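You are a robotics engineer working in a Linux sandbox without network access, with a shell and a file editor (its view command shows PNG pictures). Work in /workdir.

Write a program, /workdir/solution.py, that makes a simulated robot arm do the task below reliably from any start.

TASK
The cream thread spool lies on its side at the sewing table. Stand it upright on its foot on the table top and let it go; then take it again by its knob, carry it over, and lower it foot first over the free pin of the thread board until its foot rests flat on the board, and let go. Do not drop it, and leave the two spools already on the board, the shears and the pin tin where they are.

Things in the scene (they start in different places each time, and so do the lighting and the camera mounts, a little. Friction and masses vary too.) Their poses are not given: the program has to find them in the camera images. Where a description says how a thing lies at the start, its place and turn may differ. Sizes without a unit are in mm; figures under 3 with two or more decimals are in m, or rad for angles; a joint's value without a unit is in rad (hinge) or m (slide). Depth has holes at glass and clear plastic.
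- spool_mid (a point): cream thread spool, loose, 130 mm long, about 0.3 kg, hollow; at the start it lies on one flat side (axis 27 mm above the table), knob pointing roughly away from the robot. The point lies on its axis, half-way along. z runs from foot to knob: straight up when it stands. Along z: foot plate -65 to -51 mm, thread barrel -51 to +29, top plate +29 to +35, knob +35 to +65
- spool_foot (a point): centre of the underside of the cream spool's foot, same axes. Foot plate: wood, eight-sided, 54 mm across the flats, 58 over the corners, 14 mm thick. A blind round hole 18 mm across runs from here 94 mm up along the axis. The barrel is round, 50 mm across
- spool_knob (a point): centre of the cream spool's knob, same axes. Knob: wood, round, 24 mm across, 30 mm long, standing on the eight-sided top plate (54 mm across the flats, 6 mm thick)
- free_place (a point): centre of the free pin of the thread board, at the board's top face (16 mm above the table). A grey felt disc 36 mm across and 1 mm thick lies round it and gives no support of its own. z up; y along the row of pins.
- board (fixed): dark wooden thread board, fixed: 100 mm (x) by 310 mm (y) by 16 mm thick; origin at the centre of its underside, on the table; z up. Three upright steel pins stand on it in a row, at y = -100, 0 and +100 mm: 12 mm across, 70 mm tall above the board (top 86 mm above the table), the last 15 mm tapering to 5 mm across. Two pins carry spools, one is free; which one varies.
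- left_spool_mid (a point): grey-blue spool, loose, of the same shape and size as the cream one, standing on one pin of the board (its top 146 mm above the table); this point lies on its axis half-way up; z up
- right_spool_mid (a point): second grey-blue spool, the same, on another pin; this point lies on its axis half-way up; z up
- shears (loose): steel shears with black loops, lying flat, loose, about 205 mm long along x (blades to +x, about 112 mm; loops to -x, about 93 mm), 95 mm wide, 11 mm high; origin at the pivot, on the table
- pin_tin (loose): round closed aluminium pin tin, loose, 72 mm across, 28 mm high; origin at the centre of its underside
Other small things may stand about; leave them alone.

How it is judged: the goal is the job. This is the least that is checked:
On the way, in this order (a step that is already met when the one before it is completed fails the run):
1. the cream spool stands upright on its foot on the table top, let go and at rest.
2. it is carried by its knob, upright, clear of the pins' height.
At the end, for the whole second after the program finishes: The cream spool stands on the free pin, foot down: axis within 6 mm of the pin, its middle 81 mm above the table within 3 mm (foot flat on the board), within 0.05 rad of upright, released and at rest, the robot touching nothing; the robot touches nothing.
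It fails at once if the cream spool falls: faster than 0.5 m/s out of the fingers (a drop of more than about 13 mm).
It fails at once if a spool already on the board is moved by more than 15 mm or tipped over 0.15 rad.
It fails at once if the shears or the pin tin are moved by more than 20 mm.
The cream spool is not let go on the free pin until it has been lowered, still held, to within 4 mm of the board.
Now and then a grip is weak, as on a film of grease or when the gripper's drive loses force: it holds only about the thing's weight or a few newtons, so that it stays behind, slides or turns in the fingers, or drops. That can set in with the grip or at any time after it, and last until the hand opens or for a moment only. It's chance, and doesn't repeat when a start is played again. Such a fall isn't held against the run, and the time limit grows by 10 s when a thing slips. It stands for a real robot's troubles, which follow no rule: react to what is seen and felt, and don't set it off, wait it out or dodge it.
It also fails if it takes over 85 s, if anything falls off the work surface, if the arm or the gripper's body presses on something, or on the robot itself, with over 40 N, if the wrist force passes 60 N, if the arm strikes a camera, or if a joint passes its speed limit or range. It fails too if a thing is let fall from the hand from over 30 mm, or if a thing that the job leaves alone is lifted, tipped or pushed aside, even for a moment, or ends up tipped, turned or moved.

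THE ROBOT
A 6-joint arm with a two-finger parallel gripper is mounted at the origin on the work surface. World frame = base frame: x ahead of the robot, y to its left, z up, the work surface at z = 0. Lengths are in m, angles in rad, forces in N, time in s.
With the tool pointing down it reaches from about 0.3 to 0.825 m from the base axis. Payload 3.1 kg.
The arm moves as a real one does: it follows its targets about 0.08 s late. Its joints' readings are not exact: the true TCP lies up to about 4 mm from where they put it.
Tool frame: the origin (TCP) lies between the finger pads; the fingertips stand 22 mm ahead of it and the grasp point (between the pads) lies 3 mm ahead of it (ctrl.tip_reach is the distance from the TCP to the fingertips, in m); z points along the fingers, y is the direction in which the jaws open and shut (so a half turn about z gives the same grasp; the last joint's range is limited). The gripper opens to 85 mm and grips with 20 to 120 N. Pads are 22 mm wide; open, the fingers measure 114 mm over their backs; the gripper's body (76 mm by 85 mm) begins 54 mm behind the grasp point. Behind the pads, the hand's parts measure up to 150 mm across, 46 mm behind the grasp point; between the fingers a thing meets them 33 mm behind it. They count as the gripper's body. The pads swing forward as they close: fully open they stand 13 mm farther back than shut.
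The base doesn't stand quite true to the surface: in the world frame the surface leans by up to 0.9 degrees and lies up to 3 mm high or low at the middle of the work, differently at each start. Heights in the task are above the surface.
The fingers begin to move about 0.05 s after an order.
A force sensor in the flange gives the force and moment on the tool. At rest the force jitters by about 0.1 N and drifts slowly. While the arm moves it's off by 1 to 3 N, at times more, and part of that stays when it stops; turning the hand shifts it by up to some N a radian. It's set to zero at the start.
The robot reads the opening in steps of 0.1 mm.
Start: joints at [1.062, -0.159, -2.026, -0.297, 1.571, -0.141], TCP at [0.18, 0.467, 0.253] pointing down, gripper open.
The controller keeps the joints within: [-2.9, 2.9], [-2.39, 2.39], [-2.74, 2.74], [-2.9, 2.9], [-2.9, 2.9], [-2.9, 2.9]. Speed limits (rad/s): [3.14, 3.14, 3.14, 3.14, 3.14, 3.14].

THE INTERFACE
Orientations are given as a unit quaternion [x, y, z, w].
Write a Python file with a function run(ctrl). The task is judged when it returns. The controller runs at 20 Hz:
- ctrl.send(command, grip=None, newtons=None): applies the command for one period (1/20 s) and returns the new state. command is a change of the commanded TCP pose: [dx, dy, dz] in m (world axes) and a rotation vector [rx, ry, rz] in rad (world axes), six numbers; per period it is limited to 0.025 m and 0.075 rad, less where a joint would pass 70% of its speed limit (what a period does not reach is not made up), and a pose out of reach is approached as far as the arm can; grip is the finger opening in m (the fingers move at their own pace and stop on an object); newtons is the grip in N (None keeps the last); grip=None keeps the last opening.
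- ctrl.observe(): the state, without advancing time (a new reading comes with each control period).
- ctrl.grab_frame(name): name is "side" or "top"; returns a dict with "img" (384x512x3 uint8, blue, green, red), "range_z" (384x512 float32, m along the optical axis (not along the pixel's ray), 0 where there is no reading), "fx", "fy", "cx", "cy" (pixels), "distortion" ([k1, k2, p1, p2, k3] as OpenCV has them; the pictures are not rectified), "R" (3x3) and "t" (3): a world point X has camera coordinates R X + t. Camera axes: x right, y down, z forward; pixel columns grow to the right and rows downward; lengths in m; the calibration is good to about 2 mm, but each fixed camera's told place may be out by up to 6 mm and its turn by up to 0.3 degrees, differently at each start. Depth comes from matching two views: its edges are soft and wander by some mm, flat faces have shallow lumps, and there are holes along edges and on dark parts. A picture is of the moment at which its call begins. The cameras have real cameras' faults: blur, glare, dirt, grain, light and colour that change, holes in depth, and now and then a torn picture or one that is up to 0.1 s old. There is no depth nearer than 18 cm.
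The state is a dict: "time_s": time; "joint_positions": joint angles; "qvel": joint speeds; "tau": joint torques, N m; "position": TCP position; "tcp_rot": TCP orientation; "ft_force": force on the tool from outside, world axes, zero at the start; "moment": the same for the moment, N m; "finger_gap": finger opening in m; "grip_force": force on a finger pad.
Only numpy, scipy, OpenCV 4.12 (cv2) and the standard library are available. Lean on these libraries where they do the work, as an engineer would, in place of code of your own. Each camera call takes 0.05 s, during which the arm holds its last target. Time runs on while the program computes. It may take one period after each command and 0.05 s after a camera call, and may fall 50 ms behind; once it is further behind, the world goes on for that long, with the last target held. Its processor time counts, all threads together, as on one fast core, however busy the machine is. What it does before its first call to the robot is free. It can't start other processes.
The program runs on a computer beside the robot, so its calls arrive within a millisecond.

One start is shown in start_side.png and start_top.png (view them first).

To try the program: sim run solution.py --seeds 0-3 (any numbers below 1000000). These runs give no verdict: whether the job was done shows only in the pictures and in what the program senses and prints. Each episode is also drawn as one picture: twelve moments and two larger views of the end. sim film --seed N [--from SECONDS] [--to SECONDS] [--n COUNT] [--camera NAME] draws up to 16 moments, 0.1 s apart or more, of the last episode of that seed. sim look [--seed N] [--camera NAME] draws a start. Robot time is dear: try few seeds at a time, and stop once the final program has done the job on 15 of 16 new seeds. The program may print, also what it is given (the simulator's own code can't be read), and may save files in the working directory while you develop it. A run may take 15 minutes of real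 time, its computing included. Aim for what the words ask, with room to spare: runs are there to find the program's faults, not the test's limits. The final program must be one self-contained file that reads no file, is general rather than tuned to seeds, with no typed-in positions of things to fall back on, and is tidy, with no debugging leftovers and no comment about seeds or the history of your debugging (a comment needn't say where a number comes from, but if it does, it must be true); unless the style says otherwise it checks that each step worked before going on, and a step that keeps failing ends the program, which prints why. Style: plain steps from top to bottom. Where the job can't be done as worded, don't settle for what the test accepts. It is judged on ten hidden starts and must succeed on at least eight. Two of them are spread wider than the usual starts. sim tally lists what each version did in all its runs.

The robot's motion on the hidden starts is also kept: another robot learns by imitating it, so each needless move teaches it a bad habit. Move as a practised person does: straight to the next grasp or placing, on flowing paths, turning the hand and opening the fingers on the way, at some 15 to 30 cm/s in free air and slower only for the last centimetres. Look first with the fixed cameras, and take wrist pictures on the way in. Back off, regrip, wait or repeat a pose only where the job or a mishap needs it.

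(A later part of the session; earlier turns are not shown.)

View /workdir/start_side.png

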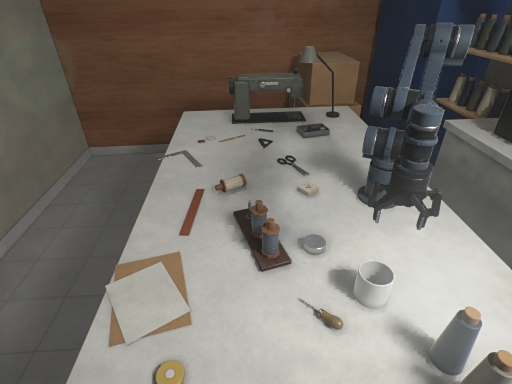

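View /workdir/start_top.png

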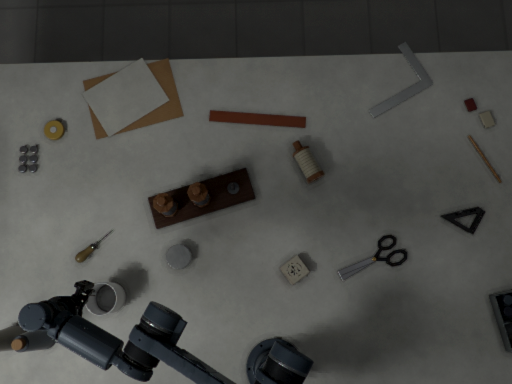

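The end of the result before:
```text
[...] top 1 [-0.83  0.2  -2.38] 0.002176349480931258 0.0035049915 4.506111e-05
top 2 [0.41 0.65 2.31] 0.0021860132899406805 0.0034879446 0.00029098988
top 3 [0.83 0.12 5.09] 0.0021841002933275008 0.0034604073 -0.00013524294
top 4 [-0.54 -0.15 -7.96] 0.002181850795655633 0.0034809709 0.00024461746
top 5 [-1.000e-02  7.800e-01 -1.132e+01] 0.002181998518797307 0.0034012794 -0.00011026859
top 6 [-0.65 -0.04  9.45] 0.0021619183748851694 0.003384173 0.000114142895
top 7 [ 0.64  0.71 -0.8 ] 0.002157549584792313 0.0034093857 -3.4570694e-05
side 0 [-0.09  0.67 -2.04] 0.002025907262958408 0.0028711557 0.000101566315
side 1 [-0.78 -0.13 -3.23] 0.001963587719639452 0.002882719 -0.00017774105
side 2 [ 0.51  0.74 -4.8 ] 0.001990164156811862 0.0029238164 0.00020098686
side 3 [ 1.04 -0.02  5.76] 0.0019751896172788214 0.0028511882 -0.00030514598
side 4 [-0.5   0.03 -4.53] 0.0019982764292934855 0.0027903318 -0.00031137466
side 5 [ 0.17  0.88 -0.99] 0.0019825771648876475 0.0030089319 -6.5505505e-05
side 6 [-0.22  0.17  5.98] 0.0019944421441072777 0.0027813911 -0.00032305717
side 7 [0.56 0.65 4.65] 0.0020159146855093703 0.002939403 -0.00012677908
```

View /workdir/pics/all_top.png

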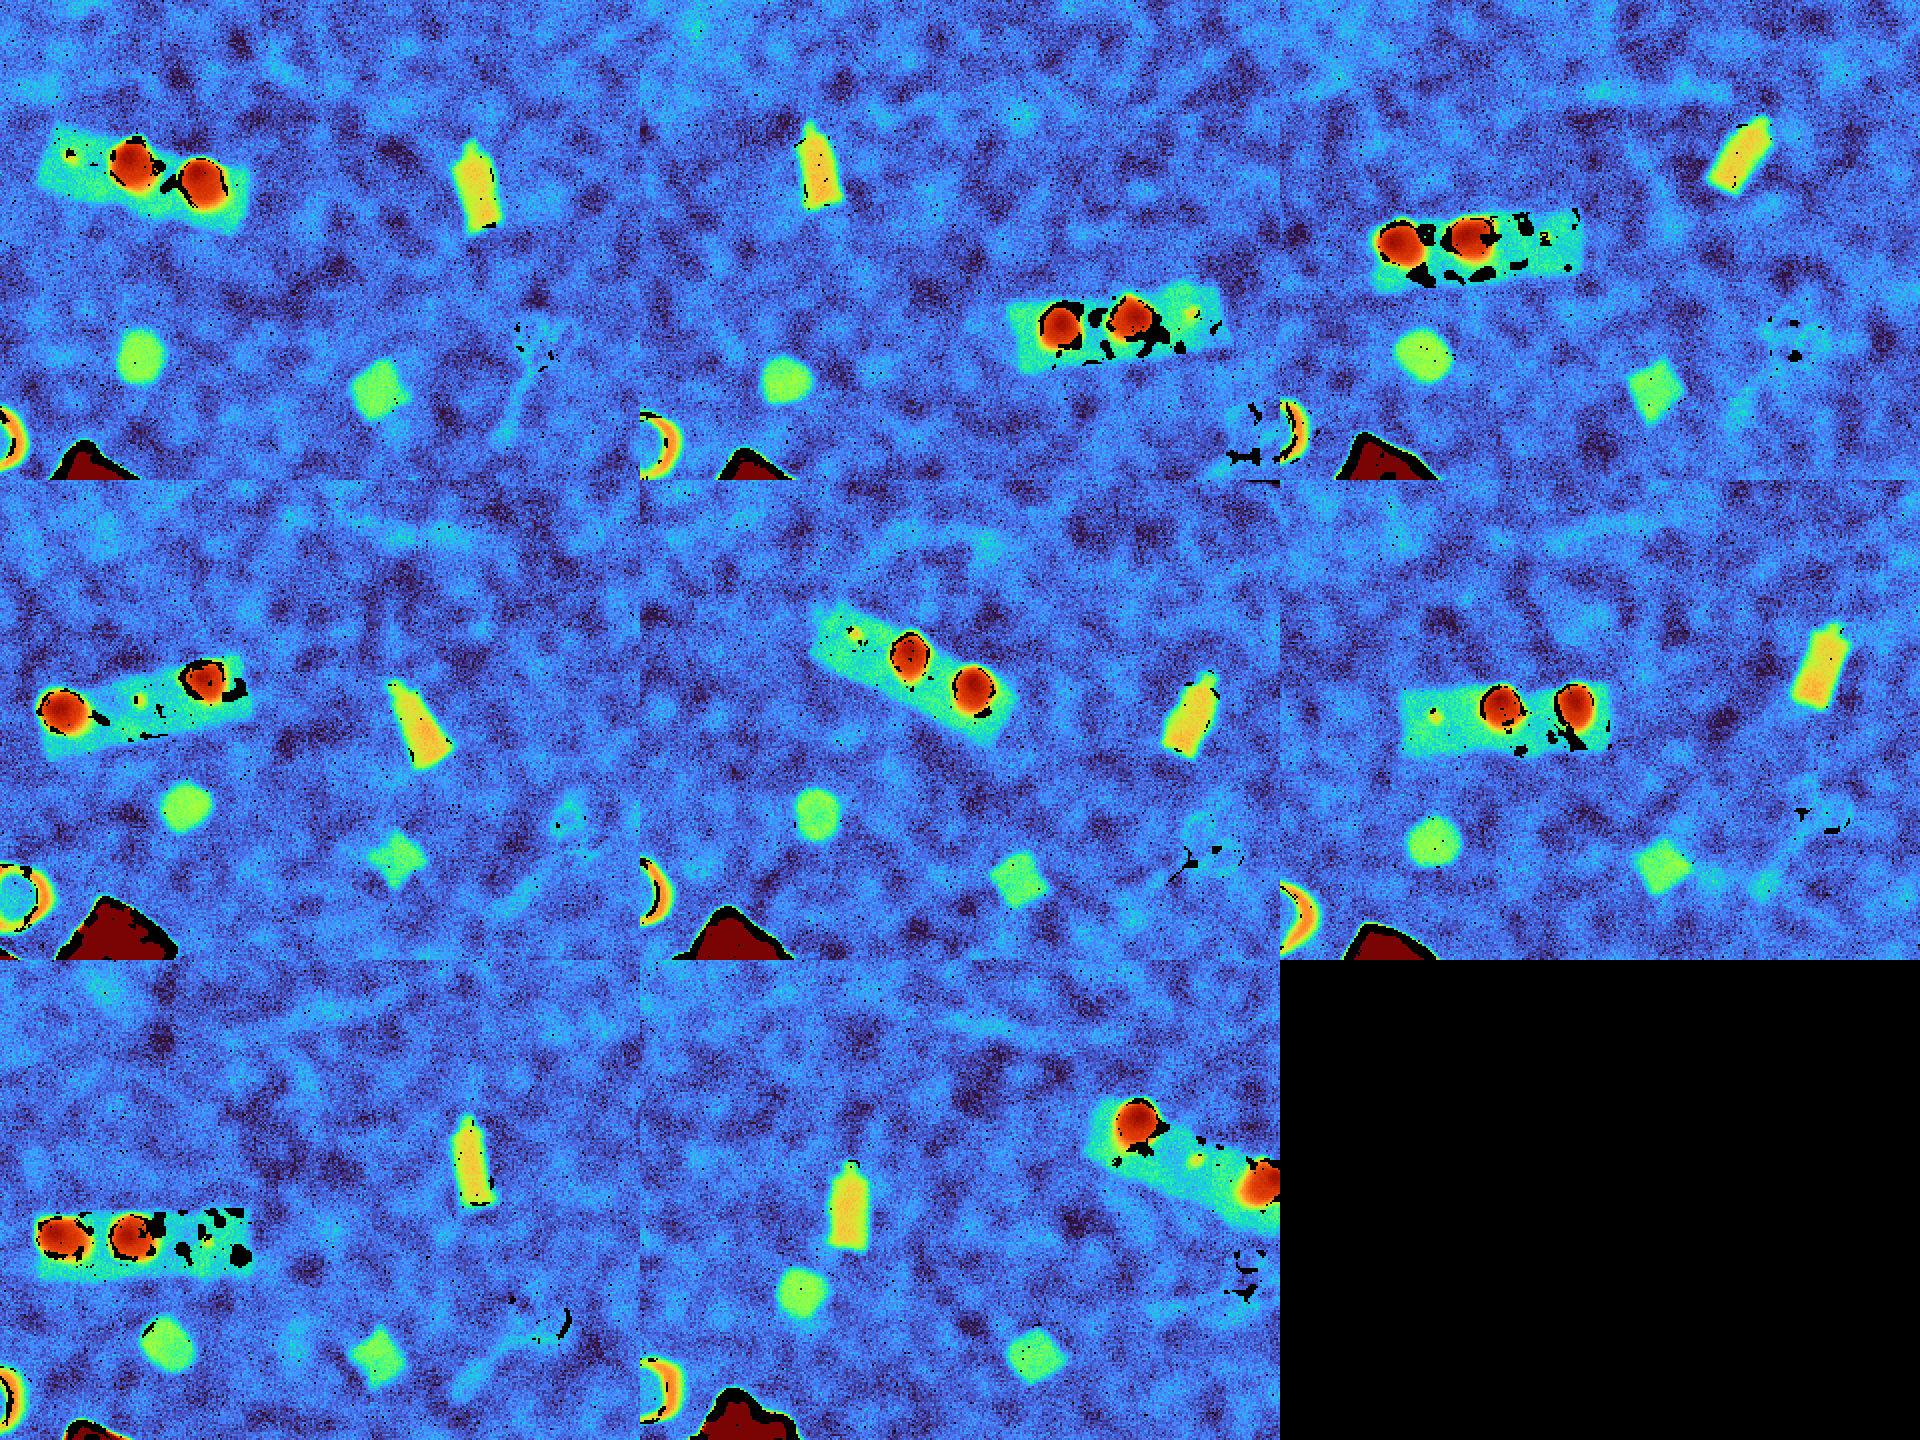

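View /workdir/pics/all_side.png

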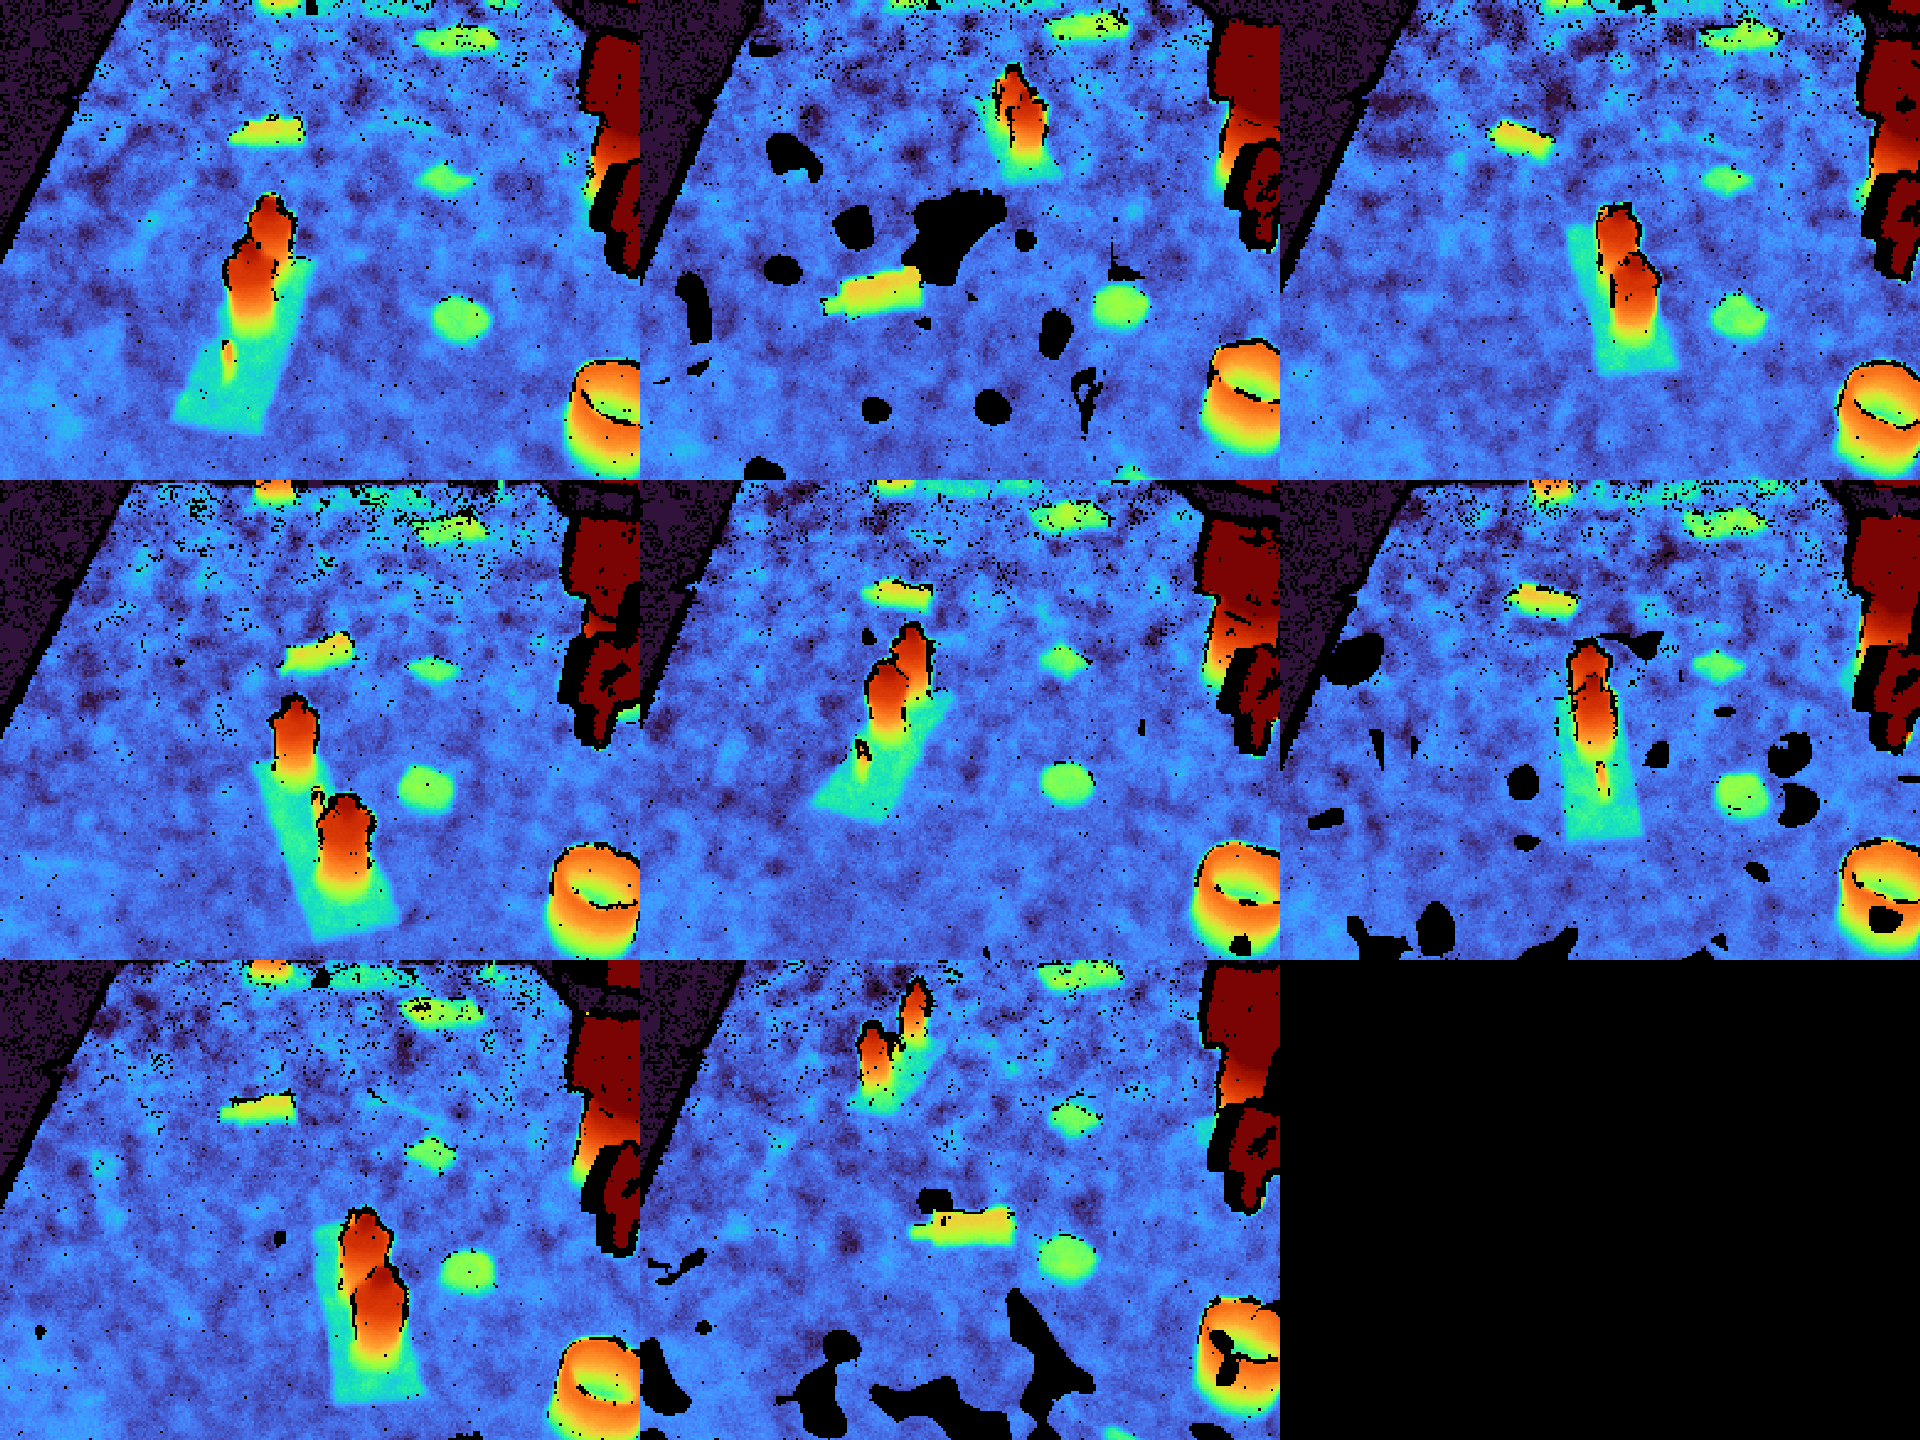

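```bash
cd /workdir; cat > probe.py <<'E'
import numpy as np, pickle
from scipy.spatial.transform import Rotation as Ro
def run(ctrl):
    s=ctrl.observe();print(s)
    st={'p':s['position'].copy(),'R':Ro.from_quat(s['tcp_rot'])};log=[];fr=[]
    def go(p,R,T,grip=None):
        p0,R0=st['p'],st['R'];rv=(R*R0.inv()).as_rotvec();n=int(T*20)
        for i in range(1,n+13):
            u=min(1,i/n);u=u*u*(3-2*u)
            pn=p0+u*(np.array(p)-p0);Rn=Ro.from_rotvec(u*rv)*R0
            s=ctrl.send(np.r_[pn-st['p'],(Rn*st['R'].inv()).as_rotvec()],grip)
            st['p'],st['R']=pn,Rn;log.append((pn,Rn.as_quat(),s))
        print(np.round(s['joint_positions'],3),np.round((s['position']-pn)*1e3,1),np.round((Ro.from_quat(s['tcp_rot'])*Rn.inv()).as_rotvec(),4),np.round(s['ft_force'],2),np.round(s['moment'],3),s['finger_gap'],s['grip_force'])
        fr.append((ctrl.grab_frame('side'),ctrl.grab_frame('top')))
    def ori(yaw,tilt): return Ro.from_euler('z',yaw)*Ro.from_euler('y',tilt)*Ro.from_euler('x',np.pi)
    go([.55,.1,.3],ori(0,0),2.5)
    go([.6,-.1,.2],ori(-.4,.6),2,.05)
    go([.6,-.1,.3],ori(0,-1.0),2,0.)
    go([.6,-.1,.2],ori(0,0),2,.085)
    go([.6,-.1,.17],ori(0,0),1.5)
    go([.605,-.095,.17],ori(0,0),1)
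    pickle.dump((log,fr),open('data/probe.pkl','wb'))
E
sim run probe.py --seeds 0; cat > v3.py <<'E'
import pickle,cv2,numpy as np
log,fr=pickle.load(open('data/probe.pkl','rb'))
cv2.imwrite('pics/a.png',np.vstack([np.hstack([cv2.resize(fr[i][0]['img'][20:230,200:440],None,fx=2.6,fy=2.6,interpolation=cv2.INTER_CUBIC) for i in(1,2,3)]),np.hstack([cv2.resize(fr[i][1]['img'][60:360,180:420],None,fx=2.6,fy=2.6,interpolation=cv2.INTER_CUBIC) for i in(1,2,3)])]))
E
python3 v3.py; ls pics
```

View /workdir/pics/a.png

```text
seed 0: ran (16.5 s)
  peaks (forces smoothed over 0.04 s; joint_speed as a share of its limit): {'wrist_N': 2.19, 'joint_speed': 0.62}
  printed:
    {'time_s': 0.0, 'joint_positions': array([ 1.06273811, -0.15850102, -2.0328875 , -0.28941467,  1.57260206,
           -0.14104155]), 'qvel': array([ 6.09457285e-04, -1.51079837e-03, -1.76118731e-03, -7.26729686e-04,
           -8.47798175e-04, -6.56268990e-05]), 'tau': array([-2.17762432e-03, -2.37224928e+01,  1.82339943e+01, -4.46956239e+00,
           -4.62298189e-03,  1.47132369e-02]), 'position': array([0.17728495, 0.46366057, 0.24808044]), 'tcp_rot': array([ 0.82424965,  0.56618148, -0.00674976,  0.00234329]), 'ft_force': array([0., 0., 0.]), 'moment': array([-4.22393036e-05, -5.94320496e-04,  3.59510649e-04]), 'grip_force': 0.0, 'finger_gap': 0.085396}
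    [ 0.06  -0.012 -1.751 -0.181  1.566  0.061] [2.5 2.3 5.2] [-0.0045 -0.0138 -0.0016] [ 5.94 -4.8  -0.32] [-0.169 -0.173 -0.064] 0.085396 0.0
    [-0.291  0.603 -1.018  0.534  1.625  0.089] [2.8 4.9 5. ] [-0.0086 -0.011   0.005 ] [ 3.69 -7.52 -3.92] [-0.44  -0.495  0.033] 0.050024 0.0
    [-0.386  0.384 -2.207 -1.999  1.892 -0.21 ] [2.5 3.  5.3] [-0.0011 -0.0137 -0.0036] [ 2.68 -4.91  6.03] [-0.036  0.37  -0.17 ] 0.0 0.0
    [-0.275  0.218 -1.792 -0.454  1.571 -0.275] [2.5 3.  5.2] [-0.0036 -0.0139 -0.0005] [ 5.02 -5.24 -0.08] [-0.192 -0.156 -0.054] 0.084952 0.0
    [-0.275  0.26  -1.834 -0.538  1.571 -0.275] [2.5 2.9 5.3] [-0.0038 -0.0139 -0.0007] [ 5.33 -5.18  0.51] [-0.181 -0.164 -0.067] 0.084952 0.0
    [-0.265  0.271 -1.82  -0.535  1.57  -0.264] [2.5 2.8 5.2] [-0.0042 -0.0138 -0.0008] [ 5.11 -5.48 -0.04] [-0.2   -0.15  -0.065] 0.084952 0.0
seed 0 drawn, picture: /workdir/pics/film_9_0.png
1 run
a.png
all_side.png
all_top.png
film_9_0.png
```

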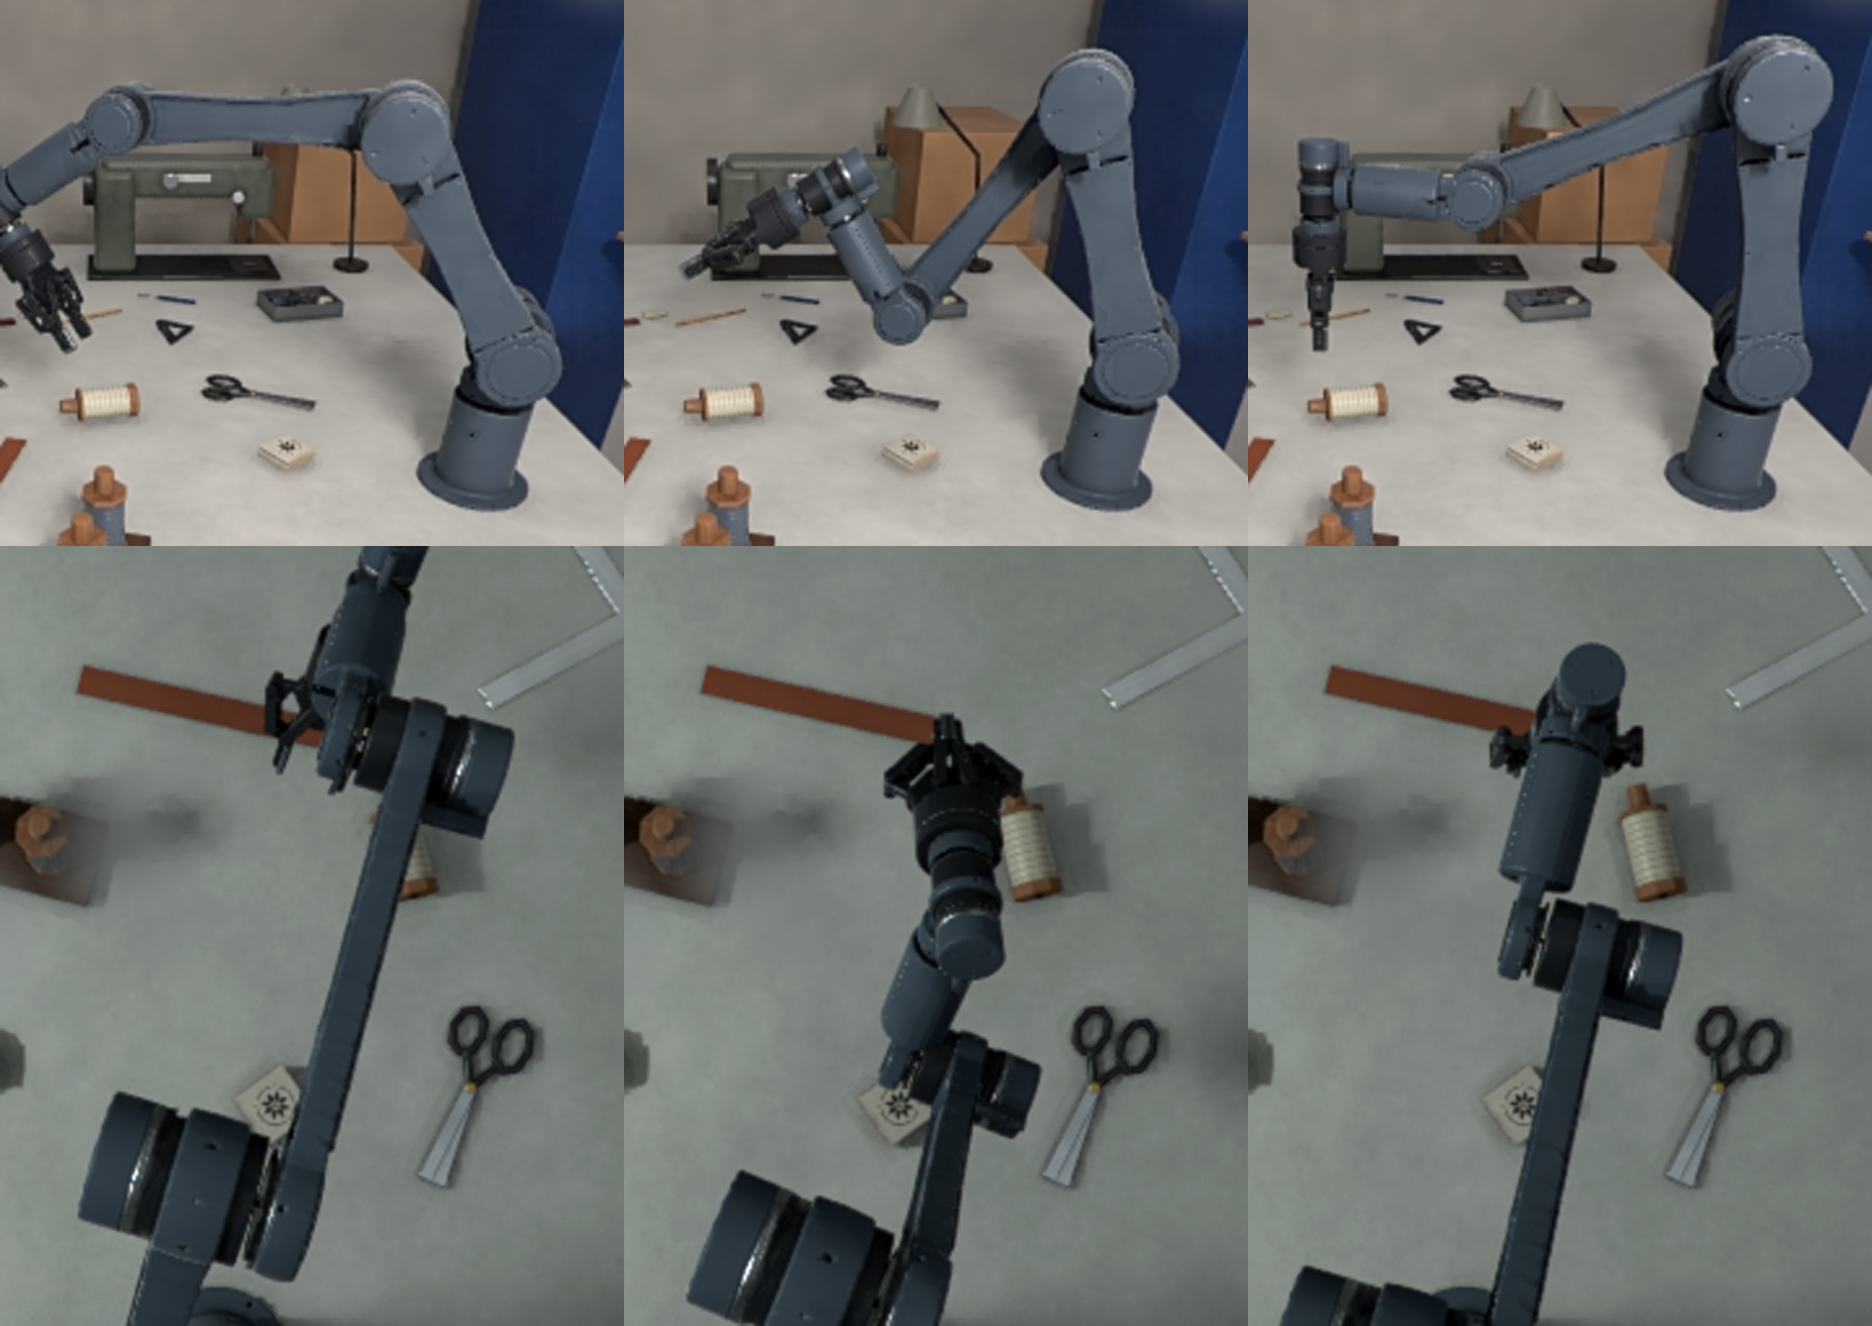

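```bash
cd /workdir; cat > k.py <<'E'
import pickle,numpy as np
from scipy.spatial.transform import Rotation as Ro
np.set_printoptions(precision=4,suppress=True,linewidth=170)
log,fr=pickle.load(open('data/probe.pkl','rb'))
A=[];b=[];e=[]
for p,q_,s in log:
    q=s['joint_positions'];Z=Ro.from_euler('z',q[0]);Y=lambda a:Z*Ro.from_euler('y',a)
    R=Ro.from_quat(s['tcp_rot']);z=[0,0,1]
    W=Y(q[1]-q[2]+q[3])
    A.append(np.c_[z,Z.apply([1,0,0]),Z.apply([0,1,0]),Y(q[1]).apply(z),Y(q[1]-q[2]).apply(z),W.apply(z),R.apply(z),Y(q[1]).apply([1,0,0]),Y(q[1]-q[2]).apply([1,0,0])]);b.append(s['position'])
    e.append(np.r_[q[4:],(W.inv()*R).as_matrix().ravel()])
A=np.vstack(A);b=np.hstack(b);x=np.linalg.lstsq(A,b,rcond=None)[0];print(x,abs(A@x-b).max())
print(np.array(e)[::30])
for i,(p,q_,s) in enumerate(log):
    if i<12 or i%3==0: print(i,s['time_s'],(s['position']-p)*1e3,s['ft_force'],s['moment'],s['finger_gap'],s['tau'][1:3])
E
python3 k.py
```

View /workdir/pics/film_9_0.png

```text
[ 0.2342  0.      0.0703  0.338   0.3563  0.2076  0.2105  0.     -0.    ] 6.661338147750939e-16
[[ 1.5726 -0.141  -0.0003  0.0018  1.      0.1405 -0.9901  0.0018  0.9901  0.1405 -0.    ]
 [ 1.5687 -0.0696  0.0001 -0.0021  1.      0.0695 -0.9976 -0.0021  0.9976  0.0695  0.    ]
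 [ 1.5654  0.0612 -0.0003 -0.0054  1.     -0.0612 -0.9981 -0.0054  0.9981 -0.0612  0.    ]
 [ 1.6211  0.0669  0.0034  0.0501  0.9987 -0.0668 -0.9965  0.0502  0.9978 -0.0668 -0.    ]
 [ 1.6254  0.0746  0.0041  0.0544  0.9985 -0.0744 -0.9957  0.0545  0.9972 -0.0745  0.    ]
 [ 1.8714 -0.2042 -0.0601  0.29    0.9551  0.1937 -0.9353  0.2961  0.9792  0.2028 -0.    ]
 [ 1.8091 -0.266  -0.0621  0.2278  0.9717  0.2554 -0.9376  0.2361  0.9648  0.2629 -0.    ]
 [ 1.5717 -0.2756 -0.0003  0.0009  1.      0.2722 -0.9622  0.0009  0.9622  0.2722  0.    ]
 [ 1.5709 -0.2745 -0.      0.0001  1.      0.2711 -0.9626  0.0001  0.9626  0.2711 -0.    ]
 [ 1.5709 -0.2697 -0.      0.0001  1.      0.2664 -0.9639  0.0001  0.9639  0.2664  0.    ]]
0 0.05 [-0.4361  0.4078 -0.0517] [ 0.3112 -0.067  -0.0154] [-0.0026 -0.0119 -0.0033] 0.085396 [-24.235   17.7286]
1 0.1 [-1.7537  1.6418  0.0035] [-0.2449  0.0067 -0.1317] [0.0112 0.0078 0.0078] 0.085396 [-24.919  18.079]
2 0.15 [-3.5433  3.5621  0.6211] [-0.4067  0.6355 -0.2811] [0.0133 0.025  0.0109] 0.085396 [-25.1942  16.4909]
3 0.2 [-5.66    6.0596  1.915 ] [-1.9988  1.0943 -0.9798] [-0.0003  0.0488 -0.005 ] 0.085396 [-24.9238  12.7906]
4 0.25 [-5.9102  8.1616  3.7612] [0.5519 0.7923 0.0378] [ 0.0111 -0.0212  0.0006] 0.085396 [-23.8687  10.4623]
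5 0.3 [-5.9607  9.585   4.7078] [-1.4015  0.4735  0.8917] [0.0146 0.0544 0.0105] 0.085396 [-23.7102  10.9027]
6 0.35 [-6.2281 10.8024  5.0419] [-0.234   2.9053  1.4074] [0.0435 0.0179 0.0058] 0.085396 [-24.0469  11.3892]
7 0.4 [-6.5066 11.4683  4.9932] [-1.1601  0.4123  0.8927] [0.0087 0.0062 0.0005] 0.085396 [-23.2988  11.2292]
8 0.45 [-7.0102 12.0103  4.6548] [0.196  0.4781 0.7005] [0.0008 0.0257 0.0031] 0.085396 [-23.4313  11.6395]
9 0.5 [-7.5664 12.6889  4.4794] [0.0676 0.2796 0.3016] [-0.0058 -0.004   0.0034] 0.085396 [-23.0059  11.5938]
10 0.55 [-8.2091 13.4136  4.435 ] [ 0.0179  1.1077 -1.7435] [ 0.016   0.0082 -0.0073] 0.085396 [-22.4711  11.5751]
11 0.6 [-8.8383 14.1275  4.4076] [-0.7318 -0.1508  0.0186] [-0.0065  0.0019  0.0086] 0.085396 [-22.0102  11.5796]
12 0.65 [-9.4422 14.7746  4.3563] [-0.0347  1.9623  0.2517] [ 0.0191  0.003  -0.0096] 0.085396 [-21.6478  11.6681]
15 0.8 [-11.0435  16.4785   4.222 ] [ 0.2352  0.3371 -1.1096] [-0.0239 -0.0292 -0.0037] 0.085396 [-20.2966  11.8252]
18 0.95 [-12.2401  17.7733   4.1492] [ 0.6947 -1.5598 -1.1635] [-0.0176 -0.0341 -0.007 ] 0.085396 [-19.2646  11.9478]
21 1.1 [-13.6859  18.078    2.4297] [ 2.4957 -0.6446 -0.4403] [-0.0196 -0.0701 -0.0203] 0.085396 [-18.2854  22.2097]
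24 1.25 [-15.8804  17.3829  -0.2011] [ 2.1759 -1.5172 -0.1364] [-0.0756 -0.0708 -0.0154] 0.085396 [-2.9195 29.2262]
27 1.4 [-15.7979  17.6308   1.5529] [ 3.3147  0.5638 -0.8532] [-0.0586 -0.0902 -0.0322] 0.085396 [-3.3016 28.525 ]
30 1.55 [-15.3585  17.2978   1.7948] [ 3.657  -1.111   0.1543] [-0.0934 -0.1302 -0.0321] 0.085396 [-4.0669 28.4029]
33 1.7 [-14.4483  16.5244   1.9588] [ 4.1064 -2.9729 -0.2316] [-0.1269 -0.1215 -0.0435] 0.085396 [-5.1157 28.4083]
36 1.85 [-13.0405  15.2554   2.1839] [ 5.8129 -4.0233 -0.7454] [-0.1399 -0.163  -0.0521] 0.085396 [-6.4131 28.3538]
39 2.0 [-11.1677  13.495    2.4533] [ 4.6714 -4.1785 -0.0654] [-0.1455 -0.1437 -0.0505] 0.085396 [-7.7272 28.2739]
42 2.15 [-8.762  11.0249  2.8066] [ 4.0238 -3.5099 -0.6645] [-0.1592 -0.1552 -0.0545] 0.085396 [-8.7691 28.456 ]
45 2.3 [-4.5041  7.2151  4.0026] [ 5.0054 -3.5183  0.6903] [-0.1563 -0.1667 -0.0545] 0.085396 [-10.1166  27.7573]
48 2.45 [0.2757 0.5191 4.5793] [ 5.3518 -4.763  -0.291 ] [-0.2035 -0.1917 -0.0633] 0.085396 [-11.284   27.6779]
51 2.6 [ 2.5872 -0.6557  4.9898] [ 5.2782 -5.3099 -0.126 ] [-0.1888 -0.1679 -0.0665] 0.085396 [-10.658  28.083]
54 2.75 [ 2.7756 -0.1447  5.1351] [ 4.8518 -5.1156 -0.5167] [-0.1871 -0.1536 -0.066 ] 0.085396 [-10.4552  28.1801]
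57 2.9 [2.6948 1.0078 5.1833] [ 5.4954 -5.5521 -0.1082] [-0.1862 -0.1601 -0.0642] 0.085396 [-10.4401  28.1418]
60 3.05 [2.5677 2.0803 5.201 ] [ 5.7708 -5.2682 -0.2971] [-0.1823 -0.1747 -0.0708] 0.085396 [-10.4661  28.2249]
63 3.3 [2.157  4.2248 5.9142] [ 5.2762 -5.5439 -0.2965] [-0.196  -0.1572 -0.0688] 0.07991999999999999 [-9.7042 28.1504]
66 3.45 [ 0.5029 12.1185  7.1662] [ 4.4035 -5.2253  0.8002] [-0.1845 -0.1381 -0.0595] 0.059052 [-9.8151 28.3246]
69 3.6 [ 0.2153 14.0572  8.2567] [ 4.0948 -5.4151 -1.683 ] [-0.227  -0.1765 -0.0495] 0.050024 [-10.26    28.4456]
72 3.75 [ 0.2377 13.6275  9.0455] [ 4.8917 -5.0425 -1.158 ] [-0.2037 -0.1945 -0.0595] 0.050024 [-10.7664  28.3968]
75 3.9 [ 0.0895 14.5031  9.67  ] [ 5.1662 -5.9163 -2.0564] [-0.2131 -0.2295 -0.0498] 0.050024 [-11.5132  28.4098]
78 4.05 [-0.0132 15.2478 10.0438] [ 5.1606 -5.4988 -1.0548] [-0.2294 -0.2762 -0.0405] 0.050024 [-12.652   28.3274]
81 4.2 [ 0.0074 15.5904 10.1497] [ 5.8128 -6.8196 -0.3508] [-0.2688 -0.3325 -0.0331] 0.050024 [-13.968   28.2207]
84 4.35 [ 0.1225 15.4555  9.9973] [ 4.944  -7.3911 -3.4325] [-0.3269 -0.3745 -0.0189] 0.050024 [-15.4973  28.1338]
87 4.5 [ 0.328  14.8038  9.5887] [ 4.5731 -6.5651 -3.2431] [-0.3382 -0.397  -0.0069] 0.050024 [-17.1715  27.946 ]
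90 4.65 [ 0.4565 12.8977  8.8867] [ 5.2008 -6.7453 -3.3827] [-0.3716 -0.4414 -0.0005] 0.050024 [-18.8971  27.7585]
93 4.8 [ 0.7091 10.8242  7.9294] [ 3.7618 -7.233  -3.8358] [-0.3741 -0.4708  0.0171] 0.050024 [-20.5734  27.47  ]
96 4.95 [1.1657 8.747  6.7531] [ 4.5619 -7.0017 -3.6425] [-0.4149 -0.5063  0.0166] 0.050024 [-22.1284  27.2964]
99 5.1 [1.6281 5.5375 5.3506] [ 2.8208 -6.943  -4.4821] [-0.4245 -0.5017  0.03  ] 0.050024 [-23.4912  27.1104]
102 5.25 [1.9148 0.6267 4.5056] [ 3.7646 -8.4485 -3.7013] [-0.4361 -0.5066  0.0326] 0.050024 [-23.8234  26.946 ]
105 5.4 [ 1.8977 -1.0116  5.0615] [ 3.5343 -6.5023 -4.4685] [-0.4309 -0.499   0.0274] 0.050024 [-24.3615  26.5813]
108 5.55 [2.4154 2.2295 5.019 ] [ 3.9112 -7.159  -2.9743] [-0.4223 -0.4963  0.0137] 0.050024 [-25.3658  26.1136]
111 5.7 [2.9009 5.2121 5.0251] [ 3.7603 -7.2621 -3.8734] [-0.4194 -0.5057  0.0093] 0.050024 [-26.161   25.7751]
114 5.95 [2.8648 4.9998 4.8313] [ 4.2471 -7.7055 -3.8477] [-0.4356 -0.5092  0.0351] 0.050024 [-32.7643  21.1052]
117 6.1 [3.2927 4.8053 1.6052] [ 4.1834 -6.5622 -4.2455] [-0.4325 -0.5183  0.0126] 0.029304 [-50.9915  10.6989]
120 6.25 [3.6301 4.7205 0.5755] [ 3.4723 -7.4346 -3.4067] [-0.4128 -0.4691  0.0067] 0.006659999999999999 [-47.3746  10.023 ]
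123 6.4 [3.8631 4.6906 0.2334] [ 4.2511 -7.3198 -3.5922] [-0.3976 -0.4106 -0.0157] 0.0 [-43.9563  10.058 ]
126 6.55 [4.1546 5.0984 0.1489] [ 3.2927 -8.2582 -2.4417] [-0.3606 -0.313  -0.0446] 0.0 [-40.0098  10.1706]
129 6.7 [4.6333 6.578  0.2919] [ 7.2689 -6.8238 -0.0577] [-0.2914 -0.2451 -0.0905] 0.0 [-35.6529  10.3024]
132 6.85 [4.913  6.7591 0.507 ] [ 6.642  -6.7364  1.5539] [-0.2479 -0.1107 -0.102 ] 0.0 [-31.8425  10.2796]
135 7.0 [5.1398 6.727  0.777 ] [ 4.9178 -6.3339  1.7296] [-0.2255  0.0205 -0.133 ] 0.0 [-28.6207  10.3083]
138 7.15 [5.0357 6.6223 1.3092] [ 5.5854 -5.7302  2.9082] [-0.1935  0.1411 -0.171 ] 0.0 [-10.9949  11.2641]
141 7.3 [5.1326 6.6107 5.6468] [ 4.1175 -6.4359  2.8082] [-0.1404  0.2306 -0.1929] 0.0 [-8.5031  9.5696]
144 7.45 [5.05   6.5403 6.3115] [ 3.372  -4.6802  3.9919] [-0.1     0.3086 -0.1852] 0.0 [-9.4227  8.3816]
147 7.6 [4.9446 6.4448 6.8821] [ 3.4809 -5.1299  4.1642] [-0.0647  0.3361 -0.1844] 0.0 [-11.1415   7.1783]
150 7.75 [4.3152 6.558  6.6173] [ 2.4441 -5.0624  5.3099] [-0.0471  0.3702 -0.1806] 0.0 [-12.7491  13.0512]
153 7.9 [3.0011 7.0155 5.0269] [ 2.6649 -4.5949  5.2961] [-0.0339  0.4067 -0.1717] 0.0 [-14.1422  19.4782]
156 8.05 [2.8137 5.8937 6.0685] [ 2.9129 -4.4317  5.348 ] [-0.0279  0.3742 -0.1577] 0.0 [-12.2142  18.1668]
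159 8.2 [2.638  4.3351 5.7922] [ 2.531  -4.9422  5.8174] [-0.0311  0.3701 -0.1788] 0.0 [-12.224  18.223]
162 8.35 [2.5191 3.3633 5.4208] [ 2.108  -5.5661  6.5362] [-0.0321  0.3723 -0.1773] 0.0 [-12.2222  18.2432]
165 8.5 [2.4813 2.9784 5.2744] [ 2.6829 -4.9058  6.0261] [-0.0357  0.3701 -0.1698] 0.0 [-12.2227  18.299 ]
168 8.75 [2.6924 2.8218 5.9721] [ 3.292  -4.1521  6.4147] [-0.0153  0.3439 -0.1366] 0.013319999999999999 [-32.4008  14.3257]
171 8.9 [3.7999 0.5674 7.6072] [ 2.3488 -5.8563  5.2608] [-0.0522  0.381  -0.196 ] 0.035816 [-32.7505   4.3217]
174 9.05 [ 4.062  -0.364   9.4024] [ 1.8767 -5.9223  5.5947] [-0.0485  0.36   -0.1746] 0.058016 [-31.9354   6.1242]
177 9.2 [ 3.8121 -0.3338  9.7931] [ 3.6775 -6.1151  5.1249] [-0.0629  0.2816 -0.1693] 0.07903199999999999 [-30.5562  12.921 ]
180 9.35 [2.1901 0.337  6.8546] [ 4.5887 -5.279   4.0653] [-0.0848  0.2688 -0.1669] 0.084952 [-30.15    22.4598]
183 9.5 [2.1352 0.3796 7.1861] [ 3.5404 -4.8583  4.2898] [-0.0844  0.2133 -0.1495] 0.084952 [-29.1097  23.2252]
186 9.65 [2.1027 0.4237 7.1563] [ 5.2558 -6.619   4.0944] [-0.1415  0.1582 -0.1404] 0.084952 [-28.9318  24.3272]
189 9.8 [2.0622 0.471  6.8234] [ 5.1151 -4.8929  3.5258] [-0.133   0.0705 -0.1357] 0.084952 [-29.3983  25.1642]
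192 9.95 [1.8751 0.5323 8.7706] [ 4.4349 -4.9987  1.8334] [-0.16    0.0471 -0.1166] 0.084952 [-10.5051  26.0775]
195 10.1 [ 2.042   0.5677 10.0298] [ 6.07   -5.0791  2.2219] [-0.1434 -0.0529 -0.1022] 0.084952 [-11.9678  26.2875]
198 10.25 [2.0106 0.587  9.1794] [ 3.9956 -4.8055  1.2484] [-0.1664 -0.097  -0.0882] 0.084952 [-13.1246  26.3888]
201 10.4 [1.9747 0.5859 7.9533] [ 5.1172 -4.4097  0.848 ] [-0.1506 -0.1451 -0.0776] 0.084952 [-14.0845  26.4302]
204 10.55 [1.945  0.5846 6.5307] [ 5.4354 -5.2677  0.8192] [-0.1802 -0.1534 -0.0641] 0.084952 [-14.8657  26.4387]
207 10.7 [2.0957 1.3731 5.4437] [ 5.9075 -5.3841  0.7952] [-0.1841 -0.1725 -0.0681] 0.084952 [-14.6578  26.668 ]
210 10.85 [2.2881 2.2624 5.3425] [ 4.9009 -5.2331  0.5513] [-0.164  -0.1578 -0.065 ] 0.084952 [-14.4447  26.7143]
213 11.0 [2.4237 2.7615 5.289 ] [ 5.4319 -5.0619 -0.155 ] [-0.1719 -0.1581 -0.0652] 0.084952 [-14.5253  26.8044]
216 11.15 [2.4711 2.9342 5.2494] [ 4.9458 -5.2572 -0.2562] [-0.1849 -0.1471 -0.0666] 0.084952 [-14.5142  26.7231]
219 11.4 [2.4897 2.9459 5.5505] [ 4.7542 -5.434   0.1637] [-0.1842 -0.152  -0.0546] 0.084952 [-14.3911  26.0919]
222 11.55 [2.4358 2.976  6.4689] [ 5.1873 -4.8818  0.0999] [-0.1756 -0.1591 -0.0679] 0.084952 [-14.3389  21.1448]
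225 11.7 [3.755  2.5807 8.9836] [ 5.1212 -5.544   0.3576] [-0.1872 -0.1736 -0.0744] 0.084952 [-14.2898  10.2073]
228 11.85 [3.607  2.629  8.9279] [ 4.8955 -5.8443  0.3484] [-0.1907 -0.1593 -0.0704] 0.084952 [-14.7977  11.0199]
231 12.0 [2.9886 2.7944 8.0271] [ 5.4028 -5.8046 -0.3001] [-0.1851 -0.1537 -0.0681] 0.084952 [-14.6549  10.7507]
234 12.15 [2.6921 2.8994 7.5817] [ 6.1056 -5.3412  0.0684] [-0.1789 -0.1727 -0.0672] 0.084952 [-14.6808  10.7255]
237 12.3 [2.5601 2.9101 7.2333] [ 4.6424 -4.5884 -0.0204] [-0.1671 -0.141  -0.0581] 0.084952 [-14.7696  10.6677]
240 12.45 [2.5054 2.9481 6.8276] [ 4.6124 -4.9674  0.4942] [-0.1708 -0.1621 -0.0661] 0.084952 [-14.9396  10.661 ]
243 12.6 [2.4829 2.9432 6.3453] [ 5.8132 -4.5264  0.5848] [-0.1657 -0.174  -0.0591] 0.084952 [-15.0587  10.5505]
246 12.75 [2.4622 2.9539 5.6714] [ 4.8504 -4.9554  0.7142] [-0.1596 -0.1639 -0.0671] 0.084952 [-15.1221  10.5328]
249 12.9 [2.4861 2.9485 5.2309] [ 5.6197 -4.7602  0.494 ] [-0.163  -0.1747 -0.0726] 0.084952 [-15.0312  10.5245]
252 13.05 [2.5094 2.9398 5.2887] [ 5.6845 -5.1442  0.4548] [-0.1747 -0.1737 -0.0686] 0.084952 [-15.0596  10.4752]
255 13.2 [2.5182 2.9325 5.3067] [ 5.7736 -5.0126  0.6918] [-0.171  -0.1769 -0.0658] 0.084952 [-15.1033  10.5072]
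258 13.35 [2.5119 2.9363 5.2769] [ 5.5139 -5.2169  0.6729] [-0.181  -0.1657 -0.0666] 0.084952 [-15.1142  10.4708]
261 13.6 [2.369  2.8092 5.2709] [ 5.2027 -5.238   0.5921] [-0.177  -0.1649 -0.0661] 0.084952 [-14.4788  10.9135]
264 13.75 [1.6712 2.2702 4.7058] [ 5.5359 -5.2576  0.27  ] [-0.1916 -0.1763 -0.078 ] 0.084952 [-15.1207  14.1854]
267 13.9 [0.7822 2.6277 3.461 ] [ 4.4895 -4.8843  0.6847] [-0.1496 -0.1435 -0.0579] 0.084952 [-14.9564  21.0453]
270 14.05 [0.1279 2.9083 2.404 ] [ 4.6792 -4.5188 -0.1975] [-0.1675 -0.1491 -0.0648] 0.084952 [-15.7781  26.7389]
273 14.2 [1.485  2.6195 4.3456] [ 4.9524 -5.1964  0.0509] [-0.1835 -0.1509 -0.0651] 0.084952 [-15.0105  25.886 ]
276 14.35 [2.2809 2.6041 5.1942] [ 5.0588 -5.3018 -0.1148] [-0.182  -0.1552 -0.0649] 0.084952 [-15.1831  26.0188]
279 14.5 [2.4573 2.7492 5.2375] [ 5.0246 -5.2739  0.1564] [-0.1901 -0.1549 -0.0552] 0.084952 [-15.2689  26.1051]
282 14.65 [2.5082 2.8017 5.2466] [ 4.8734 -5.7473 -0.1424] [-0.2071 -0.1534 -0.0669] 0.084952 [-15.2619  25.978 ]
285 14.8 [2.482  2.8142 5.223 ] [ 4.8478 -5.7399 -0.2185] [-0.1977 -0.1466 -0.07  ] 0.084952 [-15.2386  26.0278]
288 14.95 [2.475  2.8329 5.2341] [ 4.8904 -5.6471 -0.3129] [-0.1973 -0.1511 -0.0614] 0.084952 [-15.2886  26.0891]
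291 15.1 [2.4677 2.8298 5.2413] [ 5.1051 -5.479  -0.0377] [-0.1997 -0.1495 -0.0651] 0.084952 [-15.3023  26.0564]
```

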